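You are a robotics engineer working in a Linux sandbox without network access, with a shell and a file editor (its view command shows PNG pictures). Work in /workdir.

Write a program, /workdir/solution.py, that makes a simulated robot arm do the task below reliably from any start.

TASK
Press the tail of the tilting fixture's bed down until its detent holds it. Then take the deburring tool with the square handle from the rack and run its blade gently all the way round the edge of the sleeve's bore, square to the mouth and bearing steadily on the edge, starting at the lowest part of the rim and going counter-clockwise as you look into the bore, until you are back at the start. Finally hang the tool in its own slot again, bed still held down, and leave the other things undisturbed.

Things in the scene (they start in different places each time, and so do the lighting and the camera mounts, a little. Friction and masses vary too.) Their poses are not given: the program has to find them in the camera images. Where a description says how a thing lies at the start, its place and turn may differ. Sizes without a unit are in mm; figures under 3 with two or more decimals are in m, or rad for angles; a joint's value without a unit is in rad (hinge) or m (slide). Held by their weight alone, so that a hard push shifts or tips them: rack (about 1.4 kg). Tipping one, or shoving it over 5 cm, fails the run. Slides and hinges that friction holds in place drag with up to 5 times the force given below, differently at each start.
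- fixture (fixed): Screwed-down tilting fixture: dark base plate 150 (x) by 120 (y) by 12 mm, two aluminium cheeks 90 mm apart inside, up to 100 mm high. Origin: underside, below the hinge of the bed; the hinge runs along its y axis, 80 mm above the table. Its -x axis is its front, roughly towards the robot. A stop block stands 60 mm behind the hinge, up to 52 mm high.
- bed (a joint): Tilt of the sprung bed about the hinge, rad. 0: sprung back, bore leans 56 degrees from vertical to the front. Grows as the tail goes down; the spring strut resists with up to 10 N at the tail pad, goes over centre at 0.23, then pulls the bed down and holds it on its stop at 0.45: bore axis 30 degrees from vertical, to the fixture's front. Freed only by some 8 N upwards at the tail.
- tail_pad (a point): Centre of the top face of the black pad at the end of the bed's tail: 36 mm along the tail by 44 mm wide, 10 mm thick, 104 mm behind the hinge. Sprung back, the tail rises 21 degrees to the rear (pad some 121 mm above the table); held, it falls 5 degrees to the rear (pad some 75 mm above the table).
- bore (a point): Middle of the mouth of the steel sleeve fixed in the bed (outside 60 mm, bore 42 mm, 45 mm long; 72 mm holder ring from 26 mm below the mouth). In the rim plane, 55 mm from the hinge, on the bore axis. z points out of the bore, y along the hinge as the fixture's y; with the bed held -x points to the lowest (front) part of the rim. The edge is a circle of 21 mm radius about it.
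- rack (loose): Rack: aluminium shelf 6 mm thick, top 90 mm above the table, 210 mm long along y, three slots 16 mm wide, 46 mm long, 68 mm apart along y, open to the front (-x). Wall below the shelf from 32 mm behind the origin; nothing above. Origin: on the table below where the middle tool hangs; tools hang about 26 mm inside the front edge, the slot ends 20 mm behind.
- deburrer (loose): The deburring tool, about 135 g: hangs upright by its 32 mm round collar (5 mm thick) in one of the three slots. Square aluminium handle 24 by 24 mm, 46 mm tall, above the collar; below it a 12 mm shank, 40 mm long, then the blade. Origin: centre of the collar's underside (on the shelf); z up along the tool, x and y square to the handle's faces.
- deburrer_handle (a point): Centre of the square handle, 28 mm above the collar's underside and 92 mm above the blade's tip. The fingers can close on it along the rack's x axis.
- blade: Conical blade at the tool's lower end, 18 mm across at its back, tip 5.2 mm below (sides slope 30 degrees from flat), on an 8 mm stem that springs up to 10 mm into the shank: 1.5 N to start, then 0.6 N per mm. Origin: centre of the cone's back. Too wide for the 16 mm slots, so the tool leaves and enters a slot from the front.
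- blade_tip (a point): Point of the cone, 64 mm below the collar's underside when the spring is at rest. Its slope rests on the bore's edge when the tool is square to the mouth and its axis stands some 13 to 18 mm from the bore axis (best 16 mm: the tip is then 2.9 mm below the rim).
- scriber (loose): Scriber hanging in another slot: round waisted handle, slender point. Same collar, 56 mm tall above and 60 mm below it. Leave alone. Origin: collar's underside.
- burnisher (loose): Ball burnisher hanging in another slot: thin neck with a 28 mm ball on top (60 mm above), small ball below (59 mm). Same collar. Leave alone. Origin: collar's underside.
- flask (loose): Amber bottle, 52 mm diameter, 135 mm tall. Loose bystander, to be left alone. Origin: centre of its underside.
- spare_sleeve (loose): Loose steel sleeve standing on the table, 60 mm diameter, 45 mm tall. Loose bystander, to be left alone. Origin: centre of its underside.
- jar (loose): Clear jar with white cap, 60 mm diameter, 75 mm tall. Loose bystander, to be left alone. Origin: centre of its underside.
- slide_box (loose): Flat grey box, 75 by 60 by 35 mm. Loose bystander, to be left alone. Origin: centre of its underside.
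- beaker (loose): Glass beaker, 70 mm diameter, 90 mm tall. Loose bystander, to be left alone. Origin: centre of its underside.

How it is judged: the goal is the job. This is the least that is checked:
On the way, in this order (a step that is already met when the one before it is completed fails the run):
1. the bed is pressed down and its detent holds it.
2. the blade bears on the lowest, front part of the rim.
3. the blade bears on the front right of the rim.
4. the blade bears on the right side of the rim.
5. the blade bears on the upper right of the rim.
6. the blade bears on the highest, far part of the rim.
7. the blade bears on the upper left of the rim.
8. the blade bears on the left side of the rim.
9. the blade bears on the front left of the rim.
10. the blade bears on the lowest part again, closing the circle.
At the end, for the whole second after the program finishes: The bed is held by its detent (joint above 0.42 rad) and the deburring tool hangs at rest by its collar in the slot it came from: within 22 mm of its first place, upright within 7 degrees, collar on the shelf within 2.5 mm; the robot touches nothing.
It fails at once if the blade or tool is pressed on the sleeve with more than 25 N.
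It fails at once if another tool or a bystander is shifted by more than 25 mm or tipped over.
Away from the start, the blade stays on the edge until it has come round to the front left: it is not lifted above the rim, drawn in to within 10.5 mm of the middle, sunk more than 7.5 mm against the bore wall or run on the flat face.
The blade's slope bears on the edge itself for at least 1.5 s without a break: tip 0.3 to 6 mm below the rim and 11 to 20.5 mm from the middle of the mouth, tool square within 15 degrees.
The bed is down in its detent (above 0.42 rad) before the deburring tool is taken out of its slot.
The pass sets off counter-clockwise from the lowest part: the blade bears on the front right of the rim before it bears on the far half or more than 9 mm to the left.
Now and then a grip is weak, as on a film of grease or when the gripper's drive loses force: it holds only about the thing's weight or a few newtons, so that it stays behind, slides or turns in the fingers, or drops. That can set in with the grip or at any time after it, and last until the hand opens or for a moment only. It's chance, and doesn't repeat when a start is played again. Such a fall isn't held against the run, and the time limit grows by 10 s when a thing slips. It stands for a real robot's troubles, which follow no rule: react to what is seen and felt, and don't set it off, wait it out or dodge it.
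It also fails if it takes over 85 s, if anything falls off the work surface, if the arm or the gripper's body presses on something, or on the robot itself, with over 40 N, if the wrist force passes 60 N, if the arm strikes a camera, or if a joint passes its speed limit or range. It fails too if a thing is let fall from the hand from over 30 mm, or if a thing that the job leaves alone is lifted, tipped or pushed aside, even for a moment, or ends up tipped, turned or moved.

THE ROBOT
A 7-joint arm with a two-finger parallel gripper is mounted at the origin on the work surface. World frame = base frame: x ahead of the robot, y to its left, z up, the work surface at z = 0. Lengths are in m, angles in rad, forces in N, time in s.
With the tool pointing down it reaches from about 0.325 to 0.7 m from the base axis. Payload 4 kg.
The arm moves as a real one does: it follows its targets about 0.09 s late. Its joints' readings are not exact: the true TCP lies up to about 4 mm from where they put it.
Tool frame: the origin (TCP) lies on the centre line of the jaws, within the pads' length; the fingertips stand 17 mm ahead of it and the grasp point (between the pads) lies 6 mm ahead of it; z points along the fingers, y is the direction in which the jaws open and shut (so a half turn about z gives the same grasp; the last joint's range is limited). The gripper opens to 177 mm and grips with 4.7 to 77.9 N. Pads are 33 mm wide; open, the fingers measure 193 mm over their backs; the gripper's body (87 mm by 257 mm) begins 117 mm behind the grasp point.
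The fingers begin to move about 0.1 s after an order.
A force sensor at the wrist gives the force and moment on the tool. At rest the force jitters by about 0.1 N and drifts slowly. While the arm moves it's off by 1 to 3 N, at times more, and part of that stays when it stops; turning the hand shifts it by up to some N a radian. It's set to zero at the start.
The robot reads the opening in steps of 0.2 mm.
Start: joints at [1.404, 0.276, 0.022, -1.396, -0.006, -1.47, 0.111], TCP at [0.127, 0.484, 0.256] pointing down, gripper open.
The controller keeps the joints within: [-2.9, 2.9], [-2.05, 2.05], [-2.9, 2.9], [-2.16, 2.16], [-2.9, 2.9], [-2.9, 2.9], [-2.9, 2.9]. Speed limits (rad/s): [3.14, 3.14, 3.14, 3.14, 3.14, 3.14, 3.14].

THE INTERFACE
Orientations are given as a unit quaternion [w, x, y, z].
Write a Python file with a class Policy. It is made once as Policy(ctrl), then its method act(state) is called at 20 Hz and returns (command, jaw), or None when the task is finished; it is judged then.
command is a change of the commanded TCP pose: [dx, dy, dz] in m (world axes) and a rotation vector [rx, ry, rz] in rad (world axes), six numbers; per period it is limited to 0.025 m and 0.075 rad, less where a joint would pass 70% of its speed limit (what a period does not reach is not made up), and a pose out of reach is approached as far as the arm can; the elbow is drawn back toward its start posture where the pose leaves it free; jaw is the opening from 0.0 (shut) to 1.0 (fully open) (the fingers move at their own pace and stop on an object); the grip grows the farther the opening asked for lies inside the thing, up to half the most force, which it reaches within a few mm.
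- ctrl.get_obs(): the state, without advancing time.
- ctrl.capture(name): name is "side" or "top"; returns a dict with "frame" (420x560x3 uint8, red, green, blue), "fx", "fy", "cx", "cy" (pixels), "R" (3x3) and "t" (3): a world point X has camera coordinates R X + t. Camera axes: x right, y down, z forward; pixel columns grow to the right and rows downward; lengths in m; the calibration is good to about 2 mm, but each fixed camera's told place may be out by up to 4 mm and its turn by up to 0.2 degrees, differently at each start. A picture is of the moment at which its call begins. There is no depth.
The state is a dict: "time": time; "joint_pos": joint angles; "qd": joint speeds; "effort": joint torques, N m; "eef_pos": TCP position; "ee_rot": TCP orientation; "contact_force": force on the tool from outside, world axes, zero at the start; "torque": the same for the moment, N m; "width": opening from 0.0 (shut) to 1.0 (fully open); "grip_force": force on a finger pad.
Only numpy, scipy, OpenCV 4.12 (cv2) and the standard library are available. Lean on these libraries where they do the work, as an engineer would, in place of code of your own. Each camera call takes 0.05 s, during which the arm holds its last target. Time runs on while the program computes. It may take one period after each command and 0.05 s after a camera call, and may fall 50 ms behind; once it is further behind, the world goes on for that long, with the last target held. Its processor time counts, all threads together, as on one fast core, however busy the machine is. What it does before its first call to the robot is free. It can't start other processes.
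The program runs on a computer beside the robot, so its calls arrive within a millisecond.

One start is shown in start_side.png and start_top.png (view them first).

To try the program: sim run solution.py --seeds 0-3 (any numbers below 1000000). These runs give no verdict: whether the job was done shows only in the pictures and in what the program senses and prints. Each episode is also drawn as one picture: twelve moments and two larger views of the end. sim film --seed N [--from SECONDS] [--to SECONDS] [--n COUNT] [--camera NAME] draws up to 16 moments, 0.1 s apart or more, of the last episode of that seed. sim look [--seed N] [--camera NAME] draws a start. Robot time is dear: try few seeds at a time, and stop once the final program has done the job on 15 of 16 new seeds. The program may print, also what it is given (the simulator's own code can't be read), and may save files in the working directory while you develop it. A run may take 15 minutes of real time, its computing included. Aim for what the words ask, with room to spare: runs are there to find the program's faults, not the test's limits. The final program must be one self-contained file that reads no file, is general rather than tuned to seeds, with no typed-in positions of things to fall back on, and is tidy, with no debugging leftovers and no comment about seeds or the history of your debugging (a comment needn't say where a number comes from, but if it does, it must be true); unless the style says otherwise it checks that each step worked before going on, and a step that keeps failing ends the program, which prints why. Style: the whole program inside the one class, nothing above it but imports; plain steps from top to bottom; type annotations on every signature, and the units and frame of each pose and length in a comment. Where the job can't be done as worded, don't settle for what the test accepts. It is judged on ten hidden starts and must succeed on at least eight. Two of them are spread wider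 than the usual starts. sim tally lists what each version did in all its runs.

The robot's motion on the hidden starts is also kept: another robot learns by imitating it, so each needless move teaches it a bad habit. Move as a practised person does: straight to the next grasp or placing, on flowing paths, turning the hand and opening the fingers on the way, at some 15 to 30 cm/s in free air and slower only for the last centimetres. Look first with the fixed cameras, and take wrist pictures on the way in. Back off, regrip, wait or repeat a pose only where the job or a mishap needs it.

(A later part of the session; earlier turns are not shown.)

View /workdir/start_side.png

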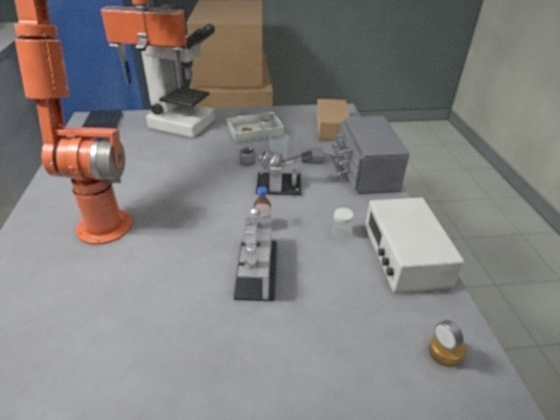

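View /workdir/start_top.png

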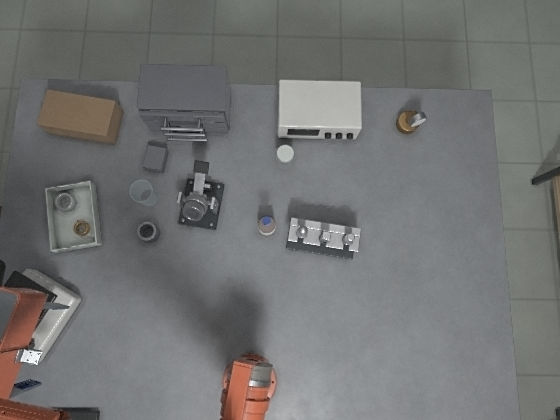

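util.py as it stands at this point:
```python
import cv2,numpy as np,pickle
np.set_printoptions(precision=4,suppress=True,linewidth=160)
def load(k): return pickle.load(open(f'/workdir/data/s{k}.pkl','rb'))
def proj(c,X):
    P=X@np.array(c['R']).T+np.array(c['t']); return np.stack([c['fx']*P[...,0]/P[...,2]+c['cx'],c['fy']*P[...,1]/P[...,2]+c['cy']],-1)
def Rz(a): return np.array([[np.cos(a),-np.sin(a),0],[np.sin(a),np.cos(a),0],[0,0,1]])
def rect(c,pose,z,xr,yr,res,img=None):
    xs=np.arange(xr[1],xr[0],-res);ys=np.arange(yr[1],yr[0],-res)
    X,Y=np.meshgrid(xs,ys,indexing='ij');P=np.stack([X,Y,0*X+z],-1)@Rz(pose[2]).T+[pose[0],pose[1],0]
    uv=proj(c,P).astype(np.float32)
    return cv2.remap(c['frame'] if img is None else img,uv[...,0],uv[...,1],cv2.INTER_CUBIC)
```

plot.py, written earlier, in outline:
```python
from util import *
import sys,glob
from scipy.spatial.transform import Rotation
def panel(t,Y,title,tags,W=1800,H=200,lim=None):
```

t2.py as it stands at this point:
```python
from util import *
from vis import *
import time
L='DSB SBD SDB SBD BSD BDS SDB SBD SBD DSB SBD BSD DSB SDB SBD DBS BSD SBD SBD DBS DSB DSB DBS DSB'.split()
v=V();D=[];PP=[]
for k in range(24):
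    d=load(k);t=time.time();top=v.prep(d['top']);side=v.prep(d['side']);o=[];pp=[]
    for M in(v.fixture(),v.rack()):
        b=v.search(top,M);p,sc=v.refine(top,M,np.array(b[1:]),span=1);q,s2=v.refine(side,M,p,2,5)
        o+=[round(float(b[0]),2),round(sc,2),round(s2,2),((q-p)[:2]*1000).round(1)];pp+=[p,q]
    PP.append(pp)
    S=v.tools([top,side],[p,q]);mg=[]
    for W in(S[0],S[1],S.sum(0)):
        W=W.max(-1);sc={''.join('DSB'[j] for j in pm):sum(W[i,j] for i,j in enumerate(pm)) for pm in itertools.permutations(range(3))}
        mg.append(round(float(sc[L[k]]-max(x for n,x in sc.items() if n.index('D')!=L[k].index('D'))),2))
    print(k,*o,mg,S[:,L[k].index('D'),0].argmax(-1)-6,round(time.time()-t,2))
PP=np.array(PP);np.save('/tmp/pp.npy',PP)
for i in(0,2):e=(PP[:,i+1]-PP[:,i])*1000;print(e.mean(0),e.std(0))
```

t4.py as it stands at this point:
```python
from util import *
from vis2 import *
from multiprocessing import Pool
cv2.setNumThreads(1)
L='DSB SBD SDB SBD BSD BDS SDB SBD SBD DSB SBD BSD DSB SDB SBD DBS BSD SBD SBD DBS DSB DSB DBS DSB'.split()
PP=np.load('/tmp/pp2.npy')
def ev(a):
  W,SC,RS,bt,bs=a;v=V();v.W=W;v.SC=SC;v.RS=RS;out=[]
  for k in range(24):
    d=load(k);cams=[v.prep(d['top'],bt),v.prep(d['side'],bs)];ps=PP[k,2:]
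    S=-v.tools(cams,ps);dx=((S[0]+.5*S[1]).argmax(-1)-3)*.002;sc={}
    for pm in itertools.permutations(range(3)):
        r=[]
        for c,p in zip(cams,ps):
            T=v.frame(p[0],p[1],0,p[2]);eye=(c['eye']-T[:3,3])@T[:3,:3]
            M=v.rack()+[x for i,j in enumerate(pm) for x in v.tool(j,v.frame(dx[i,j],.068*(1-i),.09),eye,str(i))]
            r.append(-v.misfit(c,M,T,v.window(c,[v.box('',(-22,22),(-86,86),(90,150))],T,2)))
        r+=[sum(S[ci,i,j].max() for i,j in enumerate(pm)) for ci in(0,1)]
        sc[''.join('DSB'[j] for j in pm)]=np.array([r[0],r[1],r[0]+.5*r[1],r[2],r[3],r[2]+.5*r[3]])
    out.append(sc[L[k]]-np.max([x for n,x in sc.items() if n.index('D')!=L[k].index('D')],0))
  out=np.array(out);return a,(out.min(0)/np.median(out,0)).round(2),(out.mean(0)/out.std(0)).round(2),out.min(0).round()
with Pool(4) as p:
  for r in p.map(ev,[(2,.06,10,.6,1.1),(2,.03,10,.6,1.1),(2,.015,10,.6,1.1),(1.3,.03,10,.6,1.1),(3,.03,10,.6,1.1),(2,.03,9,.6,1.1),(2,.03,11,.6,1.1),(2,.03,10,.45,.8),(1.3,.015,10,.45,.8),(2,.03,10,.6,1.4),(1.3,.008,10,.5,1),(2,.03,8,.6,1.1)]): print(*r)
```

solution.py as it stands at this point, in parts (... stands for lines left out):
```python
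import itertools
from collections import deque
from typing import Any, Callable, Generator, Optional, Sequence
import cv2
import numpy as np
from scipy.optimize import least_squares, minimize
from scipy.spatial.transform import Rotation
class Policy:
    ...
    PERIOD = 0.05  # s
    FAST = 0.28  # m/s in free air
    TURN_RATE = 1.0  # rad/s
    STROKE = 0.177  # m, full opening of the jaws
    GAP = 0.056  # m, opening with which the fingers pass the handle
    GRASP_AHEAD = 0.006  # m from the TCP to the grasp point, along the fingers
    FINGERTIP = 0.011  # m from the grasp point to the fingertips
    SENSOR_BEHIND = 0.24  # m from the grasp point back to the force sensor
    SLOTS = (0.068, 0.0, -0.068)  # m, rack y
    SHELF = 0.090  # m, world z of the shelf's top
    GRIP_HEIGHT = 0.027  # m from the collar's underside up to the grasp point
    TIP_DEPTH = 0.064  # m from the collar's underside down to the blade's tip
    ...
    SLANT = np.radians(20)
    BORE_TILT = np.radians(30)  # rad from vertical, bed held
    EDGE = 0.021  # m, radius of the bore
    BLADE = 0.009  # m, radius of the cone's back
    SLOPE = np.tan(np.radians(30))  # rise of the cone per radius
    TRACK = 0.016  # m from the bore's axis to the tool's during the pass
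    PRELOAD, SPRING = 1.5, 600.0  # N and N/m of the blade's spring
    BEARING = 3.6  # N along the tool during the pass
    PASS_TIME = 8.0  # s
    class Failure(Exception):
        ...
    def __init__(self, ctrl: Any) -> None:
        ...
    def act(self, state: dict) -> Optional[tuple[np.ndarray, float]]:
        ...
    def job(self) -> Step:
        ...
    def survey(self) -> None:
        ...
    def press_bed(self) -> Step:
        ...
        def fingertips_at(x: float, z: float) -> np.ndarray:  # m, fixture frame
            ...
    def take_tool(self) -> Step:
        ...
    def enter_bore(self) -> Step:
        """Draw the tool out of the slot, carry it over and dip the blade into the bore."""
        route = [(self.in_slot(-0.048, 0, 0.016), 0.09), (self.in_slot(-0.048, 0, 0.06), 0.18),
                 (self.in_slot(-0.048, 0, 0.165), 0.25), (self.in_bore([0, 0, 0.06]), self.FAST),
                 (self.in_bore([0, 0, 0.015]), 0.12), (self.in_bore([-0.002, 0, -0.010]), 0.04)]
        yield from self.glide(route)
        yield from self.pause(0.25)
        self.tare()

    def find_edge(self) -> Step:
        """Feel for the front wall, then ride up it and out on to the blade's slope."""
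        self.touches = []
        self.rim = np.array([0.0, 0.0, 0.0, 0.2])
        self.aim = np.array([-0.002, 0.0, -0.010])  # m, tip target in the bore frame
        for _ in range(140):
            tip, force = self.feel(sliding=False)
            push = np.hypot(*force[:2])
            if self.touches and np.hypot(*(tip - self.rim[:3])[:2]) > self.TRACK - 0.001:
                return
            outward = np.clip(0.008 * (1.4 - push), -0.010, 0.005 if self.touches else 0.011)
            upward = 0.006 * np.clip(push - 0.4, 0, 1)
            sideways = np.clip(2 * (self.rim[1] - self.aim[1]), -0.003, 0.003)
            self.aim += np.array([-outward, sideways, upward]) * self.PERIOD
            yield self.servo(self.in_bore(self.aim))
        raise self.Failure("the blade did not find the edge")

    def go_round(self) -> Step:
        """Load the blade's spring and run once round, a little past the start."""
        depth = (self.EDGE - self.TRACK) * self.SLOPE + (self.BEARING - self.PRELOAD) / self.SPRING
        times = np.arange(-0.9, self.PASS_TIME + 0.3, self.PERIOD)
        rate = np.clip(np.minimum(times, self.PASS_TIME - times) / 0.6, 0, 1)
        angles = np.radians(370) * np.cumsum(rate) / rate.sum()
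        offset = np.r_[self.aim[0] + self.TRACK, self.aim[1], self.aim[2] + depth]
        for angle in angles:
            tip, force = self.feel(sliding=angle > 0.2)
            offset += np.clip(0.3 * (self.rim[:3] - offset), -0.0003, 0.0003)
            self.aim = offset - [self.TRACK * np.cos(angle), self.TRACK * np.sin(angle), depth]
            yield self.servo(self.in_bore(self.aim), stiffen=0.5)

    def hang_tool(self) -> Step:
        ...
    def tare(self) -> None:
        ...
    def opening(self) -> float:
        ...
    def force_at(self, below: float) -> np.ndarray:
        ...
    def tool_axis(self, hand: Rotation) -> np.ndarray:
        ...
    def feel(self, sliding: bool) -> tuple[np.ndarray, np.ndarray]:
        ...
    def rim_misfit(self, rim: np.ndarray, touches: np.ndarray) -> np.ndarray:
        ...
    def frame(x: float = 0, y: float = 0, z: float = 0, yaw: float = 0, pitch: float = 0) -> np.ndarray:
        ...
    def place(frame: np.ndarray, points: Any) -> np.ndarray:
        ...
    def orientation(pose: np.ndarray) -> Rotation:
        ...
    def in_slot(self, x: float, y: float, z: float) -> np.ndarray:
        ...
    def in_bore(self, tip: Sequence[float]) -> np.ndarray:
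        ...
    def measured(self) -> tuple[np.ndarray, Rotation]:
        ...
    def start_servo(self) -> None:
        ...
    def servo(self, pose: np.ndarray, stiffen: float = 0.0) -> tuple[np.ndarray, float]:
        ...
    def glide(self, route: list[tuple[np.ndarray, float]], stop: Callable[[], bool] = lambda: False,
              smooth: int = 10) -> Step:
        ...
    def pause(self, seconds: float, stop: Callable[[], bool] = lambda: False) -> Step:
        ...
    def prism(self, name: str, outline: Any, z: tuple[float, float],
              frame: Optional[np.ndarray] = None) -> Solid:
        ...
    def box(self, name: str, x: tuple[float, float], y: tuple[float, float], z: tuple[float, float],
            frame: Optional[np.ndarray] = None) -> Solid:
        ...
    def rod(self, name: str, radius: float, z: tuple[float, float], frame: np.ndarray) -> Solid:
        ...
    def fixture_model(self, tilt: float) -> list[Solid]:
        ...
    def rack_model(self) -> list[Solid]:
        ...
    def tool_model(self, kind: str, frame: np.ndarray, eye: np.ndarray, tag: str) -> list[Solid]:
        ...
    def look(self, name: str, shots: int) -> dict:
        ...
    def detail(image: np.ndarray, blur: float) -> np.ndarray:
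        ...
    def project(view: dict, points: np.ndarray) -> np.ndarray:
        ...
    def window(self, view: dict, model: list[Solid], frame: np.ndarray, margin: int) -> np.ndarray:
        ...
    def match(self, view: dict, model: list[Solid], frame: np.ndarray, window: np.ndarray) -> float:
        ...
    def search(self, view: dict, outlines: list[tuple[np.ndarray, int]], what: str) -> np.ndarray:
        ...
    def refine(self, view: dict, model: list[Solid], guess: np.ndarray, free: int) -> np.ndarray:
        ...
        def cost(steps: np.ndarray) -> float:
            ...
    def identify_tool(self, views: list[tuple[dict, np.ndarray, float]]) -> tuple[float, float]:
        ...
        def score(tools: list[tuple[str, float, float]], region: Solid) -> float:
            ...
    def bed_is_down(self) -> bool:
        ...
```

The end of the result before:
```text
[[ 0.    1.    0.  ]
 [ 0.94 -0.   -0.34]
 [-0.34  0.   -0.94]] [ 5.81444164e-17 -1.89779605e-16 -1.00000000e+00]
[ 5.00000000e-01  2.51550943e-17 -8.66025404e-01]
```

```bash
cd /workdir; python3 mkdev.py; sim run dev.py --seeds 0-3
```

```text
seed 0: stopped at 1.21 s: the program stopped with an error, or used up its computing time (1.21 s, 0.91 s of it while the program computed)
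  peaks (forces smoothed over 0.04 s; joint_speed as a share of its limit): {'wrist_N': 0.04, 'joint_speed': 0.0}
  printed:
    Traceback (most recent call last):
      File "/workdir/dev.py", line 548, in act
        print(f,'fix',np.r_[s.fixture[:2,3],s.fixture_yaw].round(3),'slot',np.r_[s.slot[:2,3],s.rack_yaw,s.hang_x].round(3),'rim',(getattr(s,'rim',np.zeros(4))*1000).round(1))
                                                                                 ^^^^^^
    AttributeError: 'Policy' object has no attribute 'slot'
    Traceback (most recent call last):
      File "/workdir/dev.py", line 537, in act
        try: r=super().act(st)
               ~~~~~~~~~~~^^^^
      File "/workdir/dev.py", line 60, in act
        return next(self.steps, None)
      File "/workdir/dev.py", line 69, in job
        self.survey()
        ~~~~~~~~~~~^^
      File "/workdir/dev.py", line 103, in survey
        slot_y, self.hang_x = self.identify_tool([(top, rack_top, 1.0), (side, rack_side, 0.5)])
                              ~~~~~~~~~~~~~~~~~~^^^^^^^^^^^^^^^^^^^^^^^^^^^^^^^^^^^^^^^^^^^^^^^^
      File "/workdir/dev.py", line 495, in identify_tool
        def score(tools: list[tuple[str, float, float]], region: Solid) -> float:
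                                                                 ^^^^^
    NameError: name 'Solid' is not defined. Did you mean: 'self.Solid'?
seed 1: stopped at 1.17 s: the program stopped with an error, or used up its computing time (1.17 s, 0.87 s of it while the program computed)
  peaks (forces smoothed over 0.04 s; joint_speed as a share of its limit): {'wrist_N': 0.04, 'joint_speed': 0.0}
  printed:
    Traceback (most recent call last):
      File "/workdir/dev.py", line 548, in act
        print(f,'fix',np.r_[s.fixture[:2,3],s.fixture_yaw].round(3),'slot',np.r_[s.slot[:2,3],s.rack_yaw,s.hang_x].round(3),'rim',(getattr(s,'rim',np.zeros(4))*1000).round(1))
                                                                                 ^^^^^^
    AttributeError: 'Policy' object has no attribute 'slot'
    Traceback (most recent call last):
      File "/workdir/dev.py", line 537, in act
        try: r=super().act(st)
               ~~~~~~~~~~~^^^^
      File "/workdir/dev.py", line 60, in act
        return next(self.steps, None)
      File "/workdir/dev.py", line 69, in job
        self.survey()
        ~~~~~~~~~~~^^
      File "/workdir/dev.py", line 103, in survey
        slot_y, self.hang_x = self.identify_tool([(top, rack_top, 1.0), (side, rack_side, 0.5)])
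                              ~~~~~~~~~~~~~~~~~~^^^^^^^^^^^^^^^^^^^^^^^^^^^^^^^^^^^^^^^^^^^^^^^^
      File "/workdir/dev.py", line 495, in identify_tool
        def score(tools: list[tuple[str, float, float]], region: Solid) -> float:
                                                                 ^^^^^
    NameError: name 'Solid' is not defined. Did you mean: 'self.Solid'?
seed 2: stopped at 1.17 s: the program stopped with an error, or used up its computing time (1.17 s, 0.88 s of it while the program computed)
  peaks (forces smoothed over 0.04 s; joint_speed as a share of its limit): {'wrist_N': 0.04, 'joint_speed': 0.0}
  printed:
    Traceback (most recent call last):
      File "/workdir/dev.py", line 548, in act
        print(f,'fix',np.r_[s.fixture[:2,3],s.fixture_yaw].round(3),'slot',np.r_[s.slot[:2,3],s.rack_yaw,s.hang_x].round(3),'rim',(getattr(s,'rim',np.zeros(4))*1000).round(1))
                                                                                 ^^^^^^
    AttributeError: 'Policy' object has no attribute 'slot'
    Traceback (most recent call last):
      File "/workdir/dev.py", line 537, in act
        try: r=super().act(st)
               ~~~~~~~~~~~^^^^
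      File "/workdir/dev.py", line 60, in act
        return next(self.steps, None)
      File "/workdir/dev.py", line 69, in job
        self.survey()
        ~~~~~~~~~~~^^
      File "/workdir/dev.py", line 103, in survey
        slot_y, self.hang_x = self.identify_tool([(top, rack_top, 1.0), (side, rack_side, 0.5)])
                              ~~~~~~~~~~~~~~~~~~^^^^^^^^^^^^^^^^^^^^^^^^^^^^^^^^^^^^^^^^^^^^^^^^
      File "/workdir/dev.py", line 495, in identify_tool
        def score(tools: list[tuple[str, float, float]], region: Solid) -> float:
                                                                 ^^^^^
    NameError: name 'Solid' is not defined. Did you mean: 'self.Solid'?
seed 3: stopped at 1.17 s: the program stopped with an error, or used up its computing time (1.17 s, 0.87 s of it while the program computed)
  peaks (forces smoothed over 0.04 s; joint_speed as a share of its limit): {'wrist_N': 0.04, 'joint_speed': 0.0}
  printed:
    Traceback (most recent call last):
      File "/workdir/dev.py", line 548, in act
        print(f,'fix',np.r_[s.fixture[:2,3],s.fixture_yaw].round(3),'slot',np.r_[s.slot[:2,3],s.rack_yaw,s.hang_x].round(3),'rim',(getattr(s,'rim',np.zeros(4))*1000).round(1))
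                                                                                 ^^^^^^
    AttributeError: 'Policy' object has no attribute 'slot'
    Traceback (most recent call last):
      File "/workdir/dev.py", line 537, in act
        try: r=super().act(st)
               ~~~~~~~~~~~^^^^
      File "/workdir/dev.py", line 60, in act
        return next(self.steps, None)
      File "/workdir/dev.py", line 69, in job
        self.survey()
        ~~~~~~~~~~~^^
      File "/workdir/dev.py", line 103, in survey
        slot_y, self.hang_x = self.identify_tool([(top, rack_top, 1.0), (side, rack_side, 0.5)])
                              ~~~~~~~~~~~~~~~~~~^^^^^^^^^^^^^^^^^^^^^^^^^^^^^^^^^^^^^^^^^^^^^^^^
      File "/workdir/dev.py", line 495, in identify_tool
        def score(tools: list[tuple[str, float, float]], region: Solid) -> float:
                                                                 ^^^^^
    NameError: name 'Solid' is not defined. Did you mean: 'self.Solid'?
4 run
```

```bash
cd /workdir; sed -i 's/region: Solid) -> float/region: "Policy.Solid") -> float/' solution.py; cat > offl.py <<'E'
from util import *
from solution import Policy
import time
L='DSB SBD SDB SBD BSD BDS SDB SBD SBD DSB SBD BSD DSB SDB SBD DBS BSD SBD SBD DBS DSB DSB DBS DSB'.split()
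class C:
    def __init__(s,d): s.d=d;s.i=0
    def capture(s,n): s.i+=1;return s.d[n][s.i%2]
PP=np.load('/tmp/pp2.npy')
for k in range(24):
    p=Policy(C(load(k)));t=time.time();p.survey();y=((p.slot[:2,3]-PP[k,2,:2])@Rz(PP[k,2,2])[:2,:2])[1]
    print(k,round(1-y/.068)==L[k].index('D'),((p.fixture[:2,3]-PP[k,0,:2])*1000).round(1),round(p.fixture_yaw-PP[k,0,2],3),round(p.rack_yaw-PP[k,2,2],3),p.bed_is_down(),round(time.time()-t,2))
E
OMP_NUM_THREADS=1 python3 offl.py && python3 mkdev.py && sim run dev.py --seeds 0-2
```

```text
0 True [-3.2 -0.2] -0.003 0.003 False 1.02
1 True [ 2.2 -3.3] 0.007 -0.003 False 1.02
2 True [-1.6  0.4] -0.005 -0.002 False 1.09
3 True [ 0.1 -1.3] 0.002 -0.007 False 1.06
4 True [-0.5  1.1] -0.002 -0.0 False 0.83
5 True [-0.2  0.6] -0.002 0.002 False 0.83
6 True [1.8 0. ] -0.005 -0.004 False 0.88
7 True [-0.8 -1. ] 0.002 0.001 False 0.9
8 True [-0.4  1.1] 0.002 -0.001 False 0.94
9 True [-5.3  0.4] -0.0 0.005 False 0.96
10 True [-1.1  2.8] -0.0 -0.004 False 0.98
11 True [-3.4  0.5] -0.002 0.0 False 0.9
12 True [2.8 1.3] 0.0 0.0 False 1.0
13 True [-2.8  0.4] 0.004 0.004 False 0.97
14 True [-0.6 -2.9] -0.003 0.011 False 0.89
15 True [ 1.8 -1.2] -0.005 0.001 False 0.9
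16 True [-0.7  0.6] 0.005 -0.003 False 1.02
17 True [-0.6 -1.7] 0.001 0.004 False 1.01
18 True [-0.2  2.2] 0.002 0.005 False 1.05
19 True [-0.6  0. ] -0.005 -0.006 False 0.87
20 True [-0.  -0.3] -0.008 0.004 False 0.9
21 True [-3.3 -2. ] -0.007 -0.003 False 0.97
22 True [-1.2  1.1] -0.001 -0.001 False 0.84
23 True [-3.  -0.5] -0.0 0.001 False 0.94
seed 0: ran (35.35 s, 1.15 s of it while the program computed)
  peaks (forces smoothed over 0.04 s; joint_speed as a share of its limit): {'wrist_N': 7.9, 'joint_speed': 0.61}
  printed:
    Done.
    /workdir/logs/r217874614.pkl fix [ 0.517  0.147 -0.378] slot [ 0.548 -0.306  0.052  0.006] rim [ 3.000e-01  1.900e+00 -1.100e+00  3.571e+02]
    pass r 15.5..18.3 Fa 3.0..4.3 ratio 0.37..0.86 jointmargin 0.42
seed 1: ran (33.23 s, 1.08 s of it while the program computed)
  peaks (forces smoothed over 0.04 s; joint_speed as a share of its limit): {'wrist_N': 8.96, 'joint_speed': 0.41}
  printed:
    Done.
    /workdir/logs/r217869438.pkl fix [0.533 0.199 0.366] slot [ 0.538 -0.323 -0.124  0.002] rim [  8.4  -1.8  -2.5 362.9]
    pass r 15.2..17.2 Fa 2.1..4.4 ratio 0.35..0.88 jointmargin 0.44
seed 2: ran (34.95 s, 1.1 s of it while the program computed)
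  peaks (forces smoothed over 0.04 s; joint_speed as a share of its limit): {'wrist_N': 7.98, 'joint_speed': 0.59}
  printed:
    Done.
    /workdir/logs/r217870908.pkl fix [ 0.562  0.018 -0.33 ] slot [ 0.437 -0.38  -0.321  0.002] rim [ 2.30e+00 -4.00e-01  3.00e-01  3.97e+02]
    pass r 15.5..17.5 Fa 2.9..4.3 ratio 0.40..0.83 jointmargin 0.43
seed 0 drawn, picture: /workdir/pics/film_33_0.png
seed 1 drawn, picture: /workdir/pics/film_33_1.png
seed 2 drawn, picture: /workdir/pics/film_33_2.png
3 run
```

```bash
cd /workdir; sed -i 's/^import pickle as _pk.*/&\nnp.set_printoptions(suppress=True)/' mkdev.py; cat > pp.py <<'E'
from plot import *
def ps(f,out):
    log,pics,info=pickle.load(open(f,'rb'));log=[l for l in log if l['felt'] is not None];g=lambda k:np.array([l[k] for l in log]);t=g('time');tags=g('tag')
    tip,F,rim,aim=[np.array([l['felt'][i] for l in log]) for i in range(4)];c=rim[-1]
    r=np.hypot(*(tip-c[:3])[:,:2].T)*1000
    return np.vstack([panel(t,np.c_[F,np.hypot(*F[:,:2].T)],'F '+f,tags,W=900,H=200),panel(t,np.c_[r,np.hypot(*(aim-c[:3])[:,:2].T)*1000,21+(tip[:,2]-c[2]+(F[:,2]-1.5)/600)*1000/.577],'r, r aim, r from force',tags,lim=(10,22),W=900,H=200),panel(t,np.c_[rim[:,:3]-c[:3],tip[:,2]-c[2]]*1000,'rim, tipz',tags,W=900,H=200)])
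ims=[ps(f,0) for f in sys.argv[2:]]
if len(ims)%2: ims.append(ims[0]*0)
cv2.imwrite(sys.argv[1],np.vstack([np.hstack(ims[i:i+2]) for i in range(0,len(ims),2)]))
E
python3 pp.py /tmp/a.png logs/r217874614.pkl logs/r217869438.pkl logs/r217870908.pkl; python3 plot.py logs/r217869438.pkl /tmp/b.png
```

View /tmp/a.png

View /tmp/b.png

View /workdir/pics/film_33_2.png

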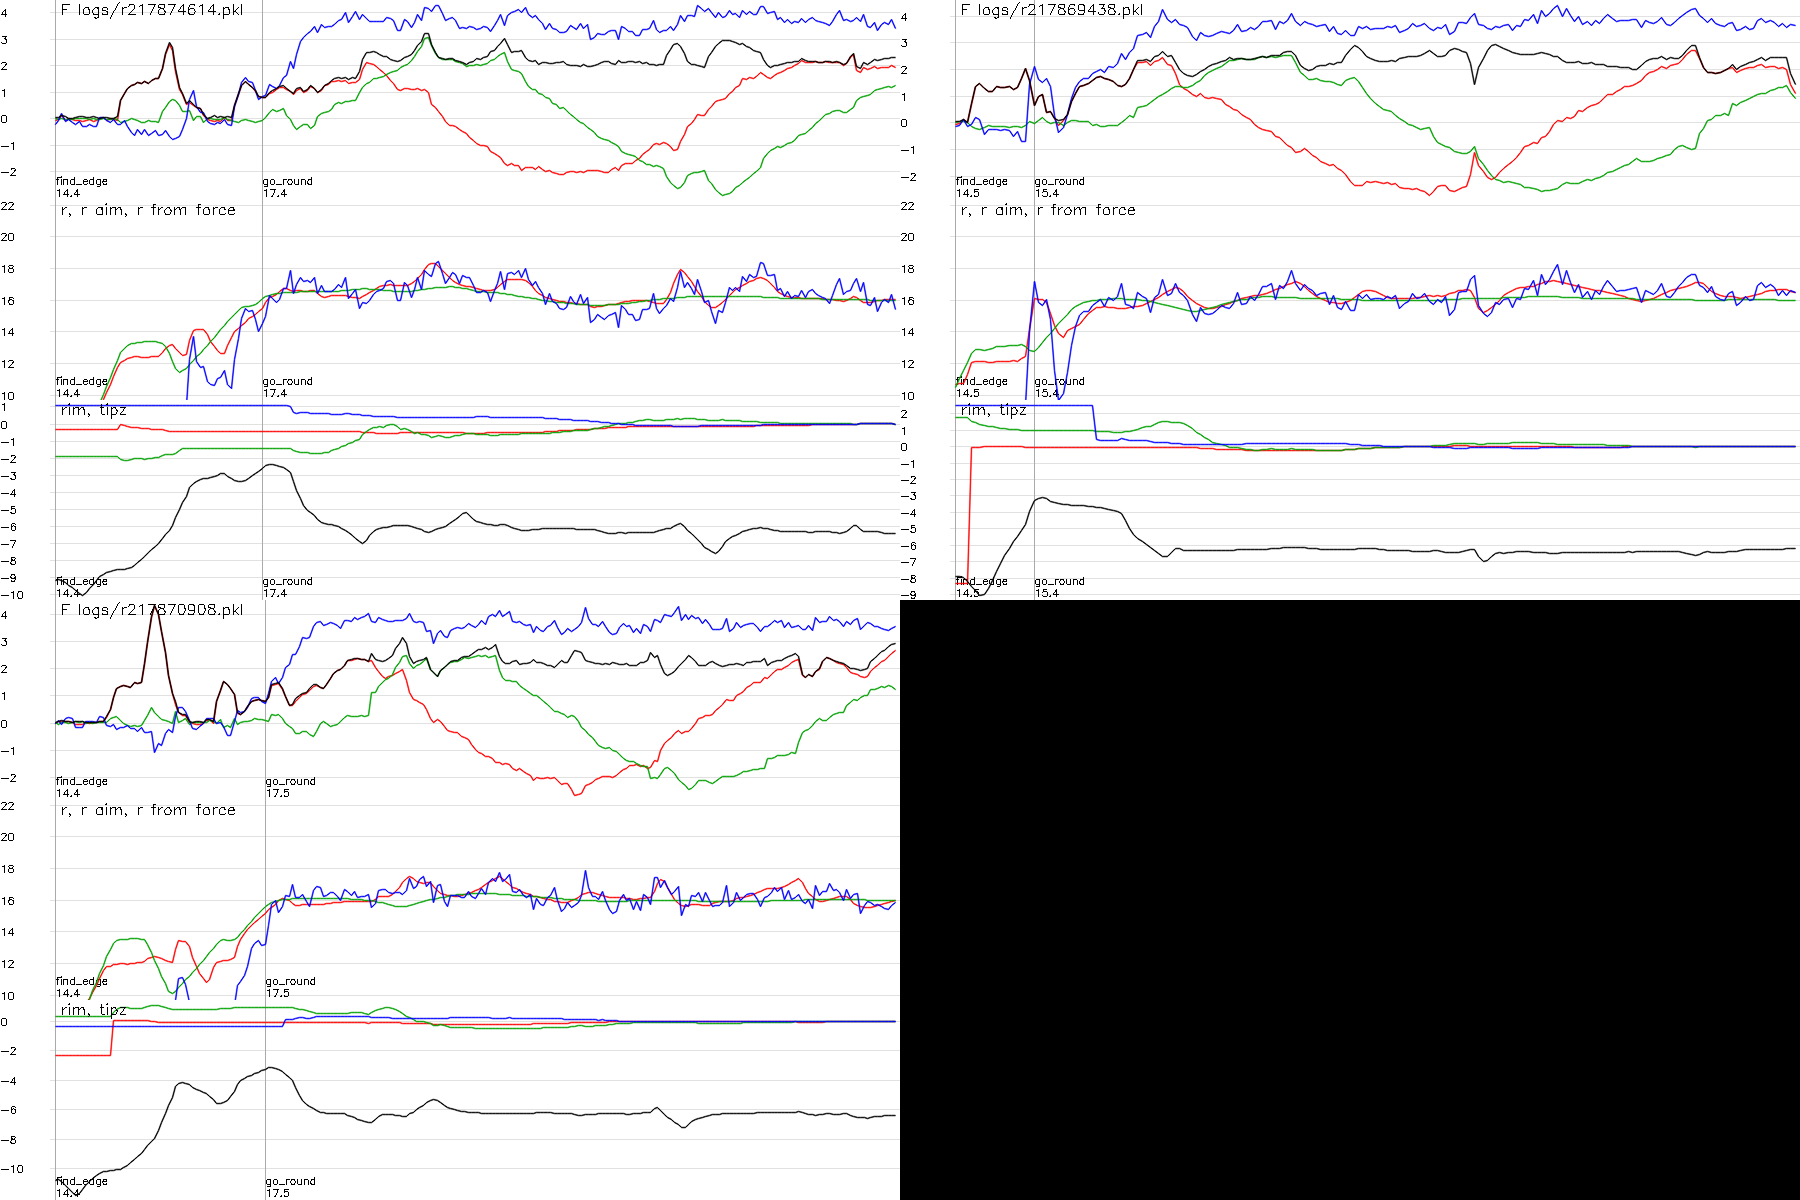

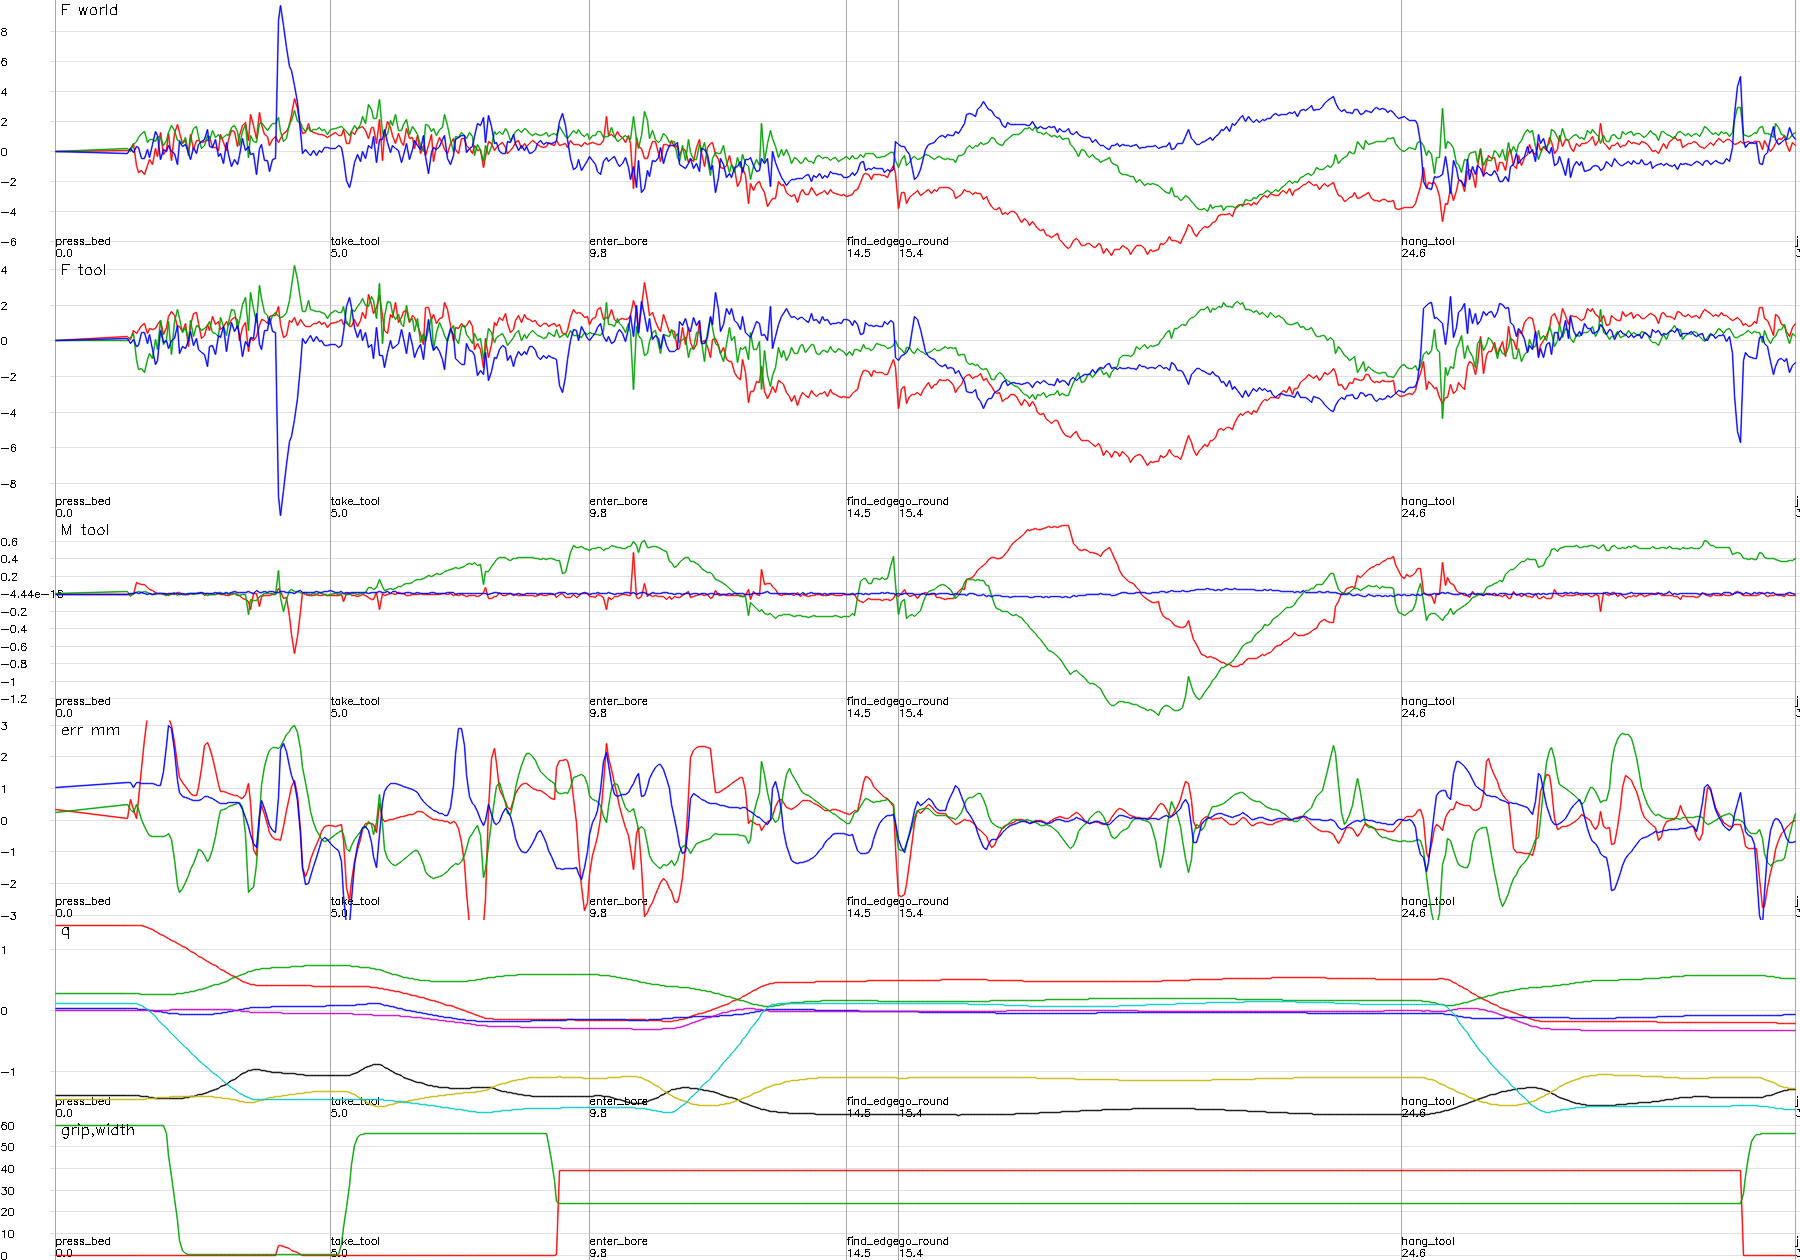

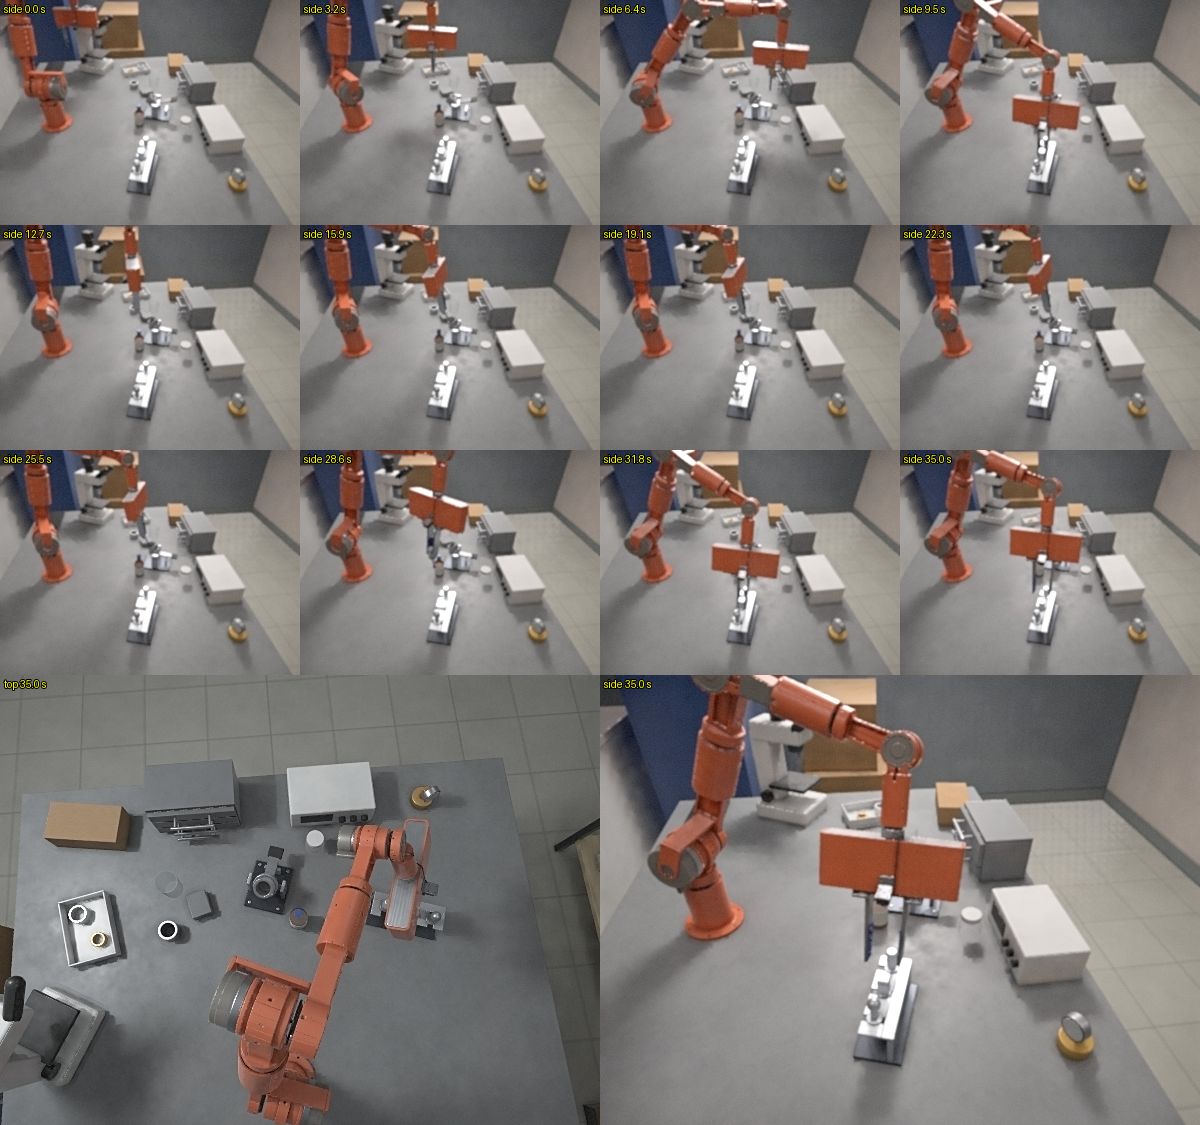

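```bash
cd /workdir; python3 - <<'E'
s=open('solution.py').read()
s=s.replace("[-0.002, 0, -0.010]","[0.002, 0, -0.010]").replace("[-0.002, 0.0, -0.010]","[0.002, 0.0, -0.010]")
s=s.replace("np.clip(0.008 * (1.4 - push), -0.010, 0.005 if self.touches else 0.011)","np.clip(0.007 * (1.6 - push), -0.003, 0.006 if self.touches else 0.012)")
s=s.replace("""            yield self.servo(self.in_bore(self.aim))
""","""            yield self.servo(self.in_bore(self.aim), stiffen=0.5)
""")
open('solution.py','w').write(s)
s=open('mkdev.py').read()
s=s.replace("            P=[l","            G=[(l['grip_force'],l['width']*177) for l in s.log if l['tag'] in('enter_bore','find_edge','go_round')]\n            if G: print('grip',np.min(G,0).round(1),np.max(G,0).round(1))\n            P=[l")
open('mkdev.py','w').write(s)
E
python3 mkdev.py; sim run dev.py --seeds 3-10 | grep -v drawn
```

```text
seed 3: ran (34.53 s, 1.13 s of it while the program computed)
  peaks (forces smoothed over 0.04 s; joint_speed as a share of its limit): {'wrist_N': 8.17, 'joint_speed': 0.5}
  printed:
    Done.
    /workdir/logs/r217929753.pkl fix [0.481 0.107 0.07 ] slot [ 0.428 -0.456 -0.263  0.004] rim [  2.9   5.7  -2.9 391.4]
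    grip [38.9 23.9] [38.9 23.9]
    pass r 14.4..18.2 Fa 3.1..4.6 ratio 0.48..0.92 jointmargin 0.24
seed 4: ran (33.27 s, 1.02 s of it while the program computed)
  peaks (forces smoothed over 0.04 s; joint_speed as a share of its limit): {'wrist_N': 8.09, 'joint_speed': 0.61}
  printed:
    Done.
    /workdir/logs/r217929313.pkl fix [ 0.496  0.19  -0.343] slot [ 0.469 -0.25  -0.255  0.002] rim [  0.3   5.2  -2.  376.4]
    grip [38.9 23.9] [38.9 23.9]
    pass r 14.1..18.1 Fa 2.9..4.3 ratio 0.46..0.91 jointmargin 0.39
seed 5: ran (32.54 s, 0.99 s of it while the program computed)
  peaks (forces smoothed over 0.04 s; joint_speed as a share of its limit): {'wrist_N': 9.06, 'joint_speed': 0.6}
  printed:
    Done.
    /workdir/logs/r217928344.pkl fix [ 0.49   0.001 -0.178] slot [ 0.53  -0.395 -0.33  -0.002] rim [  6.    1.2  -2.7 352. ]
    grip [38.8 23.9] [38.9 23.9]
    pass r 15.0..18.5 Fa 3.0..4.5 ratio 0.43..0.89 jointmargin 0.25
seed 6: ran (32.87 s, 1.07 s of it while the program computed)
  peaks (forces smoothed over 0.04 s; joint_speed as a share of its limit): {'wrist_N': 18.76, 'joint_speed': 0.62}
  printed:
    Done.
    /workdir/logs/r217928953.pkl fix [ 0.471  0.126 -0.099] slot [ 0.42  -0.245 -0.165 -0.002] rim [ -2.    9.   -3.4 182. ]
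    grip [38.3 23.9] [39.6 24.8]
    pass r 9.7..20.4 Fa -0.8..4.0 ratio -1102.20..2570.91 jointmargin 0.24
seed 7: ran (35.51 s, 1.11 s of it while the program computed)
  peaks (forces smoothed over 0.04 s; joint_speed as a share of its limit): {'wrist_N': 8.24, 'joint_speed': 0.5}
  printed:
    Done.
    /workdir/logs/r217958059.pkl fix [ 0.54   0.216 -0.221] slot [ 0.533 -0.443  0.1    0.004] rim [  4.8   4.2  -3.2 314.4]
    grip [38.7 23.9] [38.9 23.9]
    pass r 14.6..18.2 Fa 3.0..4.4 ratio 0.45..0.87 jointmargin 0.53
seed 8: ran (34.4 s, 1.05 s of it while the program computed)
  peaks (forces smoothed over 0.04 s; joint_speed as a share of its limit): {'wrist_N': 8.15, 'joint_speed': 0.44}
  printed:
    Done.
    /workdir/logs/r217959268.pkl fix [0.52  0.151 0.226] slot [ 0.504 -0.43  -0.148 -0.002] rim [  3.    4.4  -3.1 396.5]
    grip [38.4 24.3] [39.  24.3]
    pass r 14.8..19.0 Fa 3.1..4.3 ratio 0.50..0.93 jointmargin 0.35
seed 9: ran (32.85 s, 1.1 s of it while the program computed)
  peaks (forces smoothed over 0.04 s; joint_speed as a share of its limit): {'wrist_N': 8.19, 'joint_speed': 0.54}
  printed:
    Done.
    /workdir/logs/r217960487.pkl fix [0.486 0.079 0.216] slot [ 0.445 -0.285  0.157  0.   ] rim [  5.   -0.1  -2.1 321.9]
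    grip [38.1 25.2] [39.  25.2]
    pass r 15.7..19.3 Fa 2.8..4.5 ratio 0.40..0.87 jointmargin 0.24
seed 10: ran (34.3 s, 1.15 s of it while the program computed)
  peaks (forces smoothed over 0.04 s; joint_speed as a share of its limit): {'wrist_N': 9.15, 'joint_speed': 0.54}
  printed:
    Done.
    /workdir/logs/r217958917.pkl fix [ 0.557  0.031 -0.285] slot [ 0.467 -0.356  0.112  0.002] rim [  4.3   1.5  -2.2 388.4]
    grip [38.8 23.9] [38.9 23.9]
    pass r 15.4..18.2 Fa 3.0..4.4 ratio 0.46..0.93 jointmargin 0.37
8 run
```

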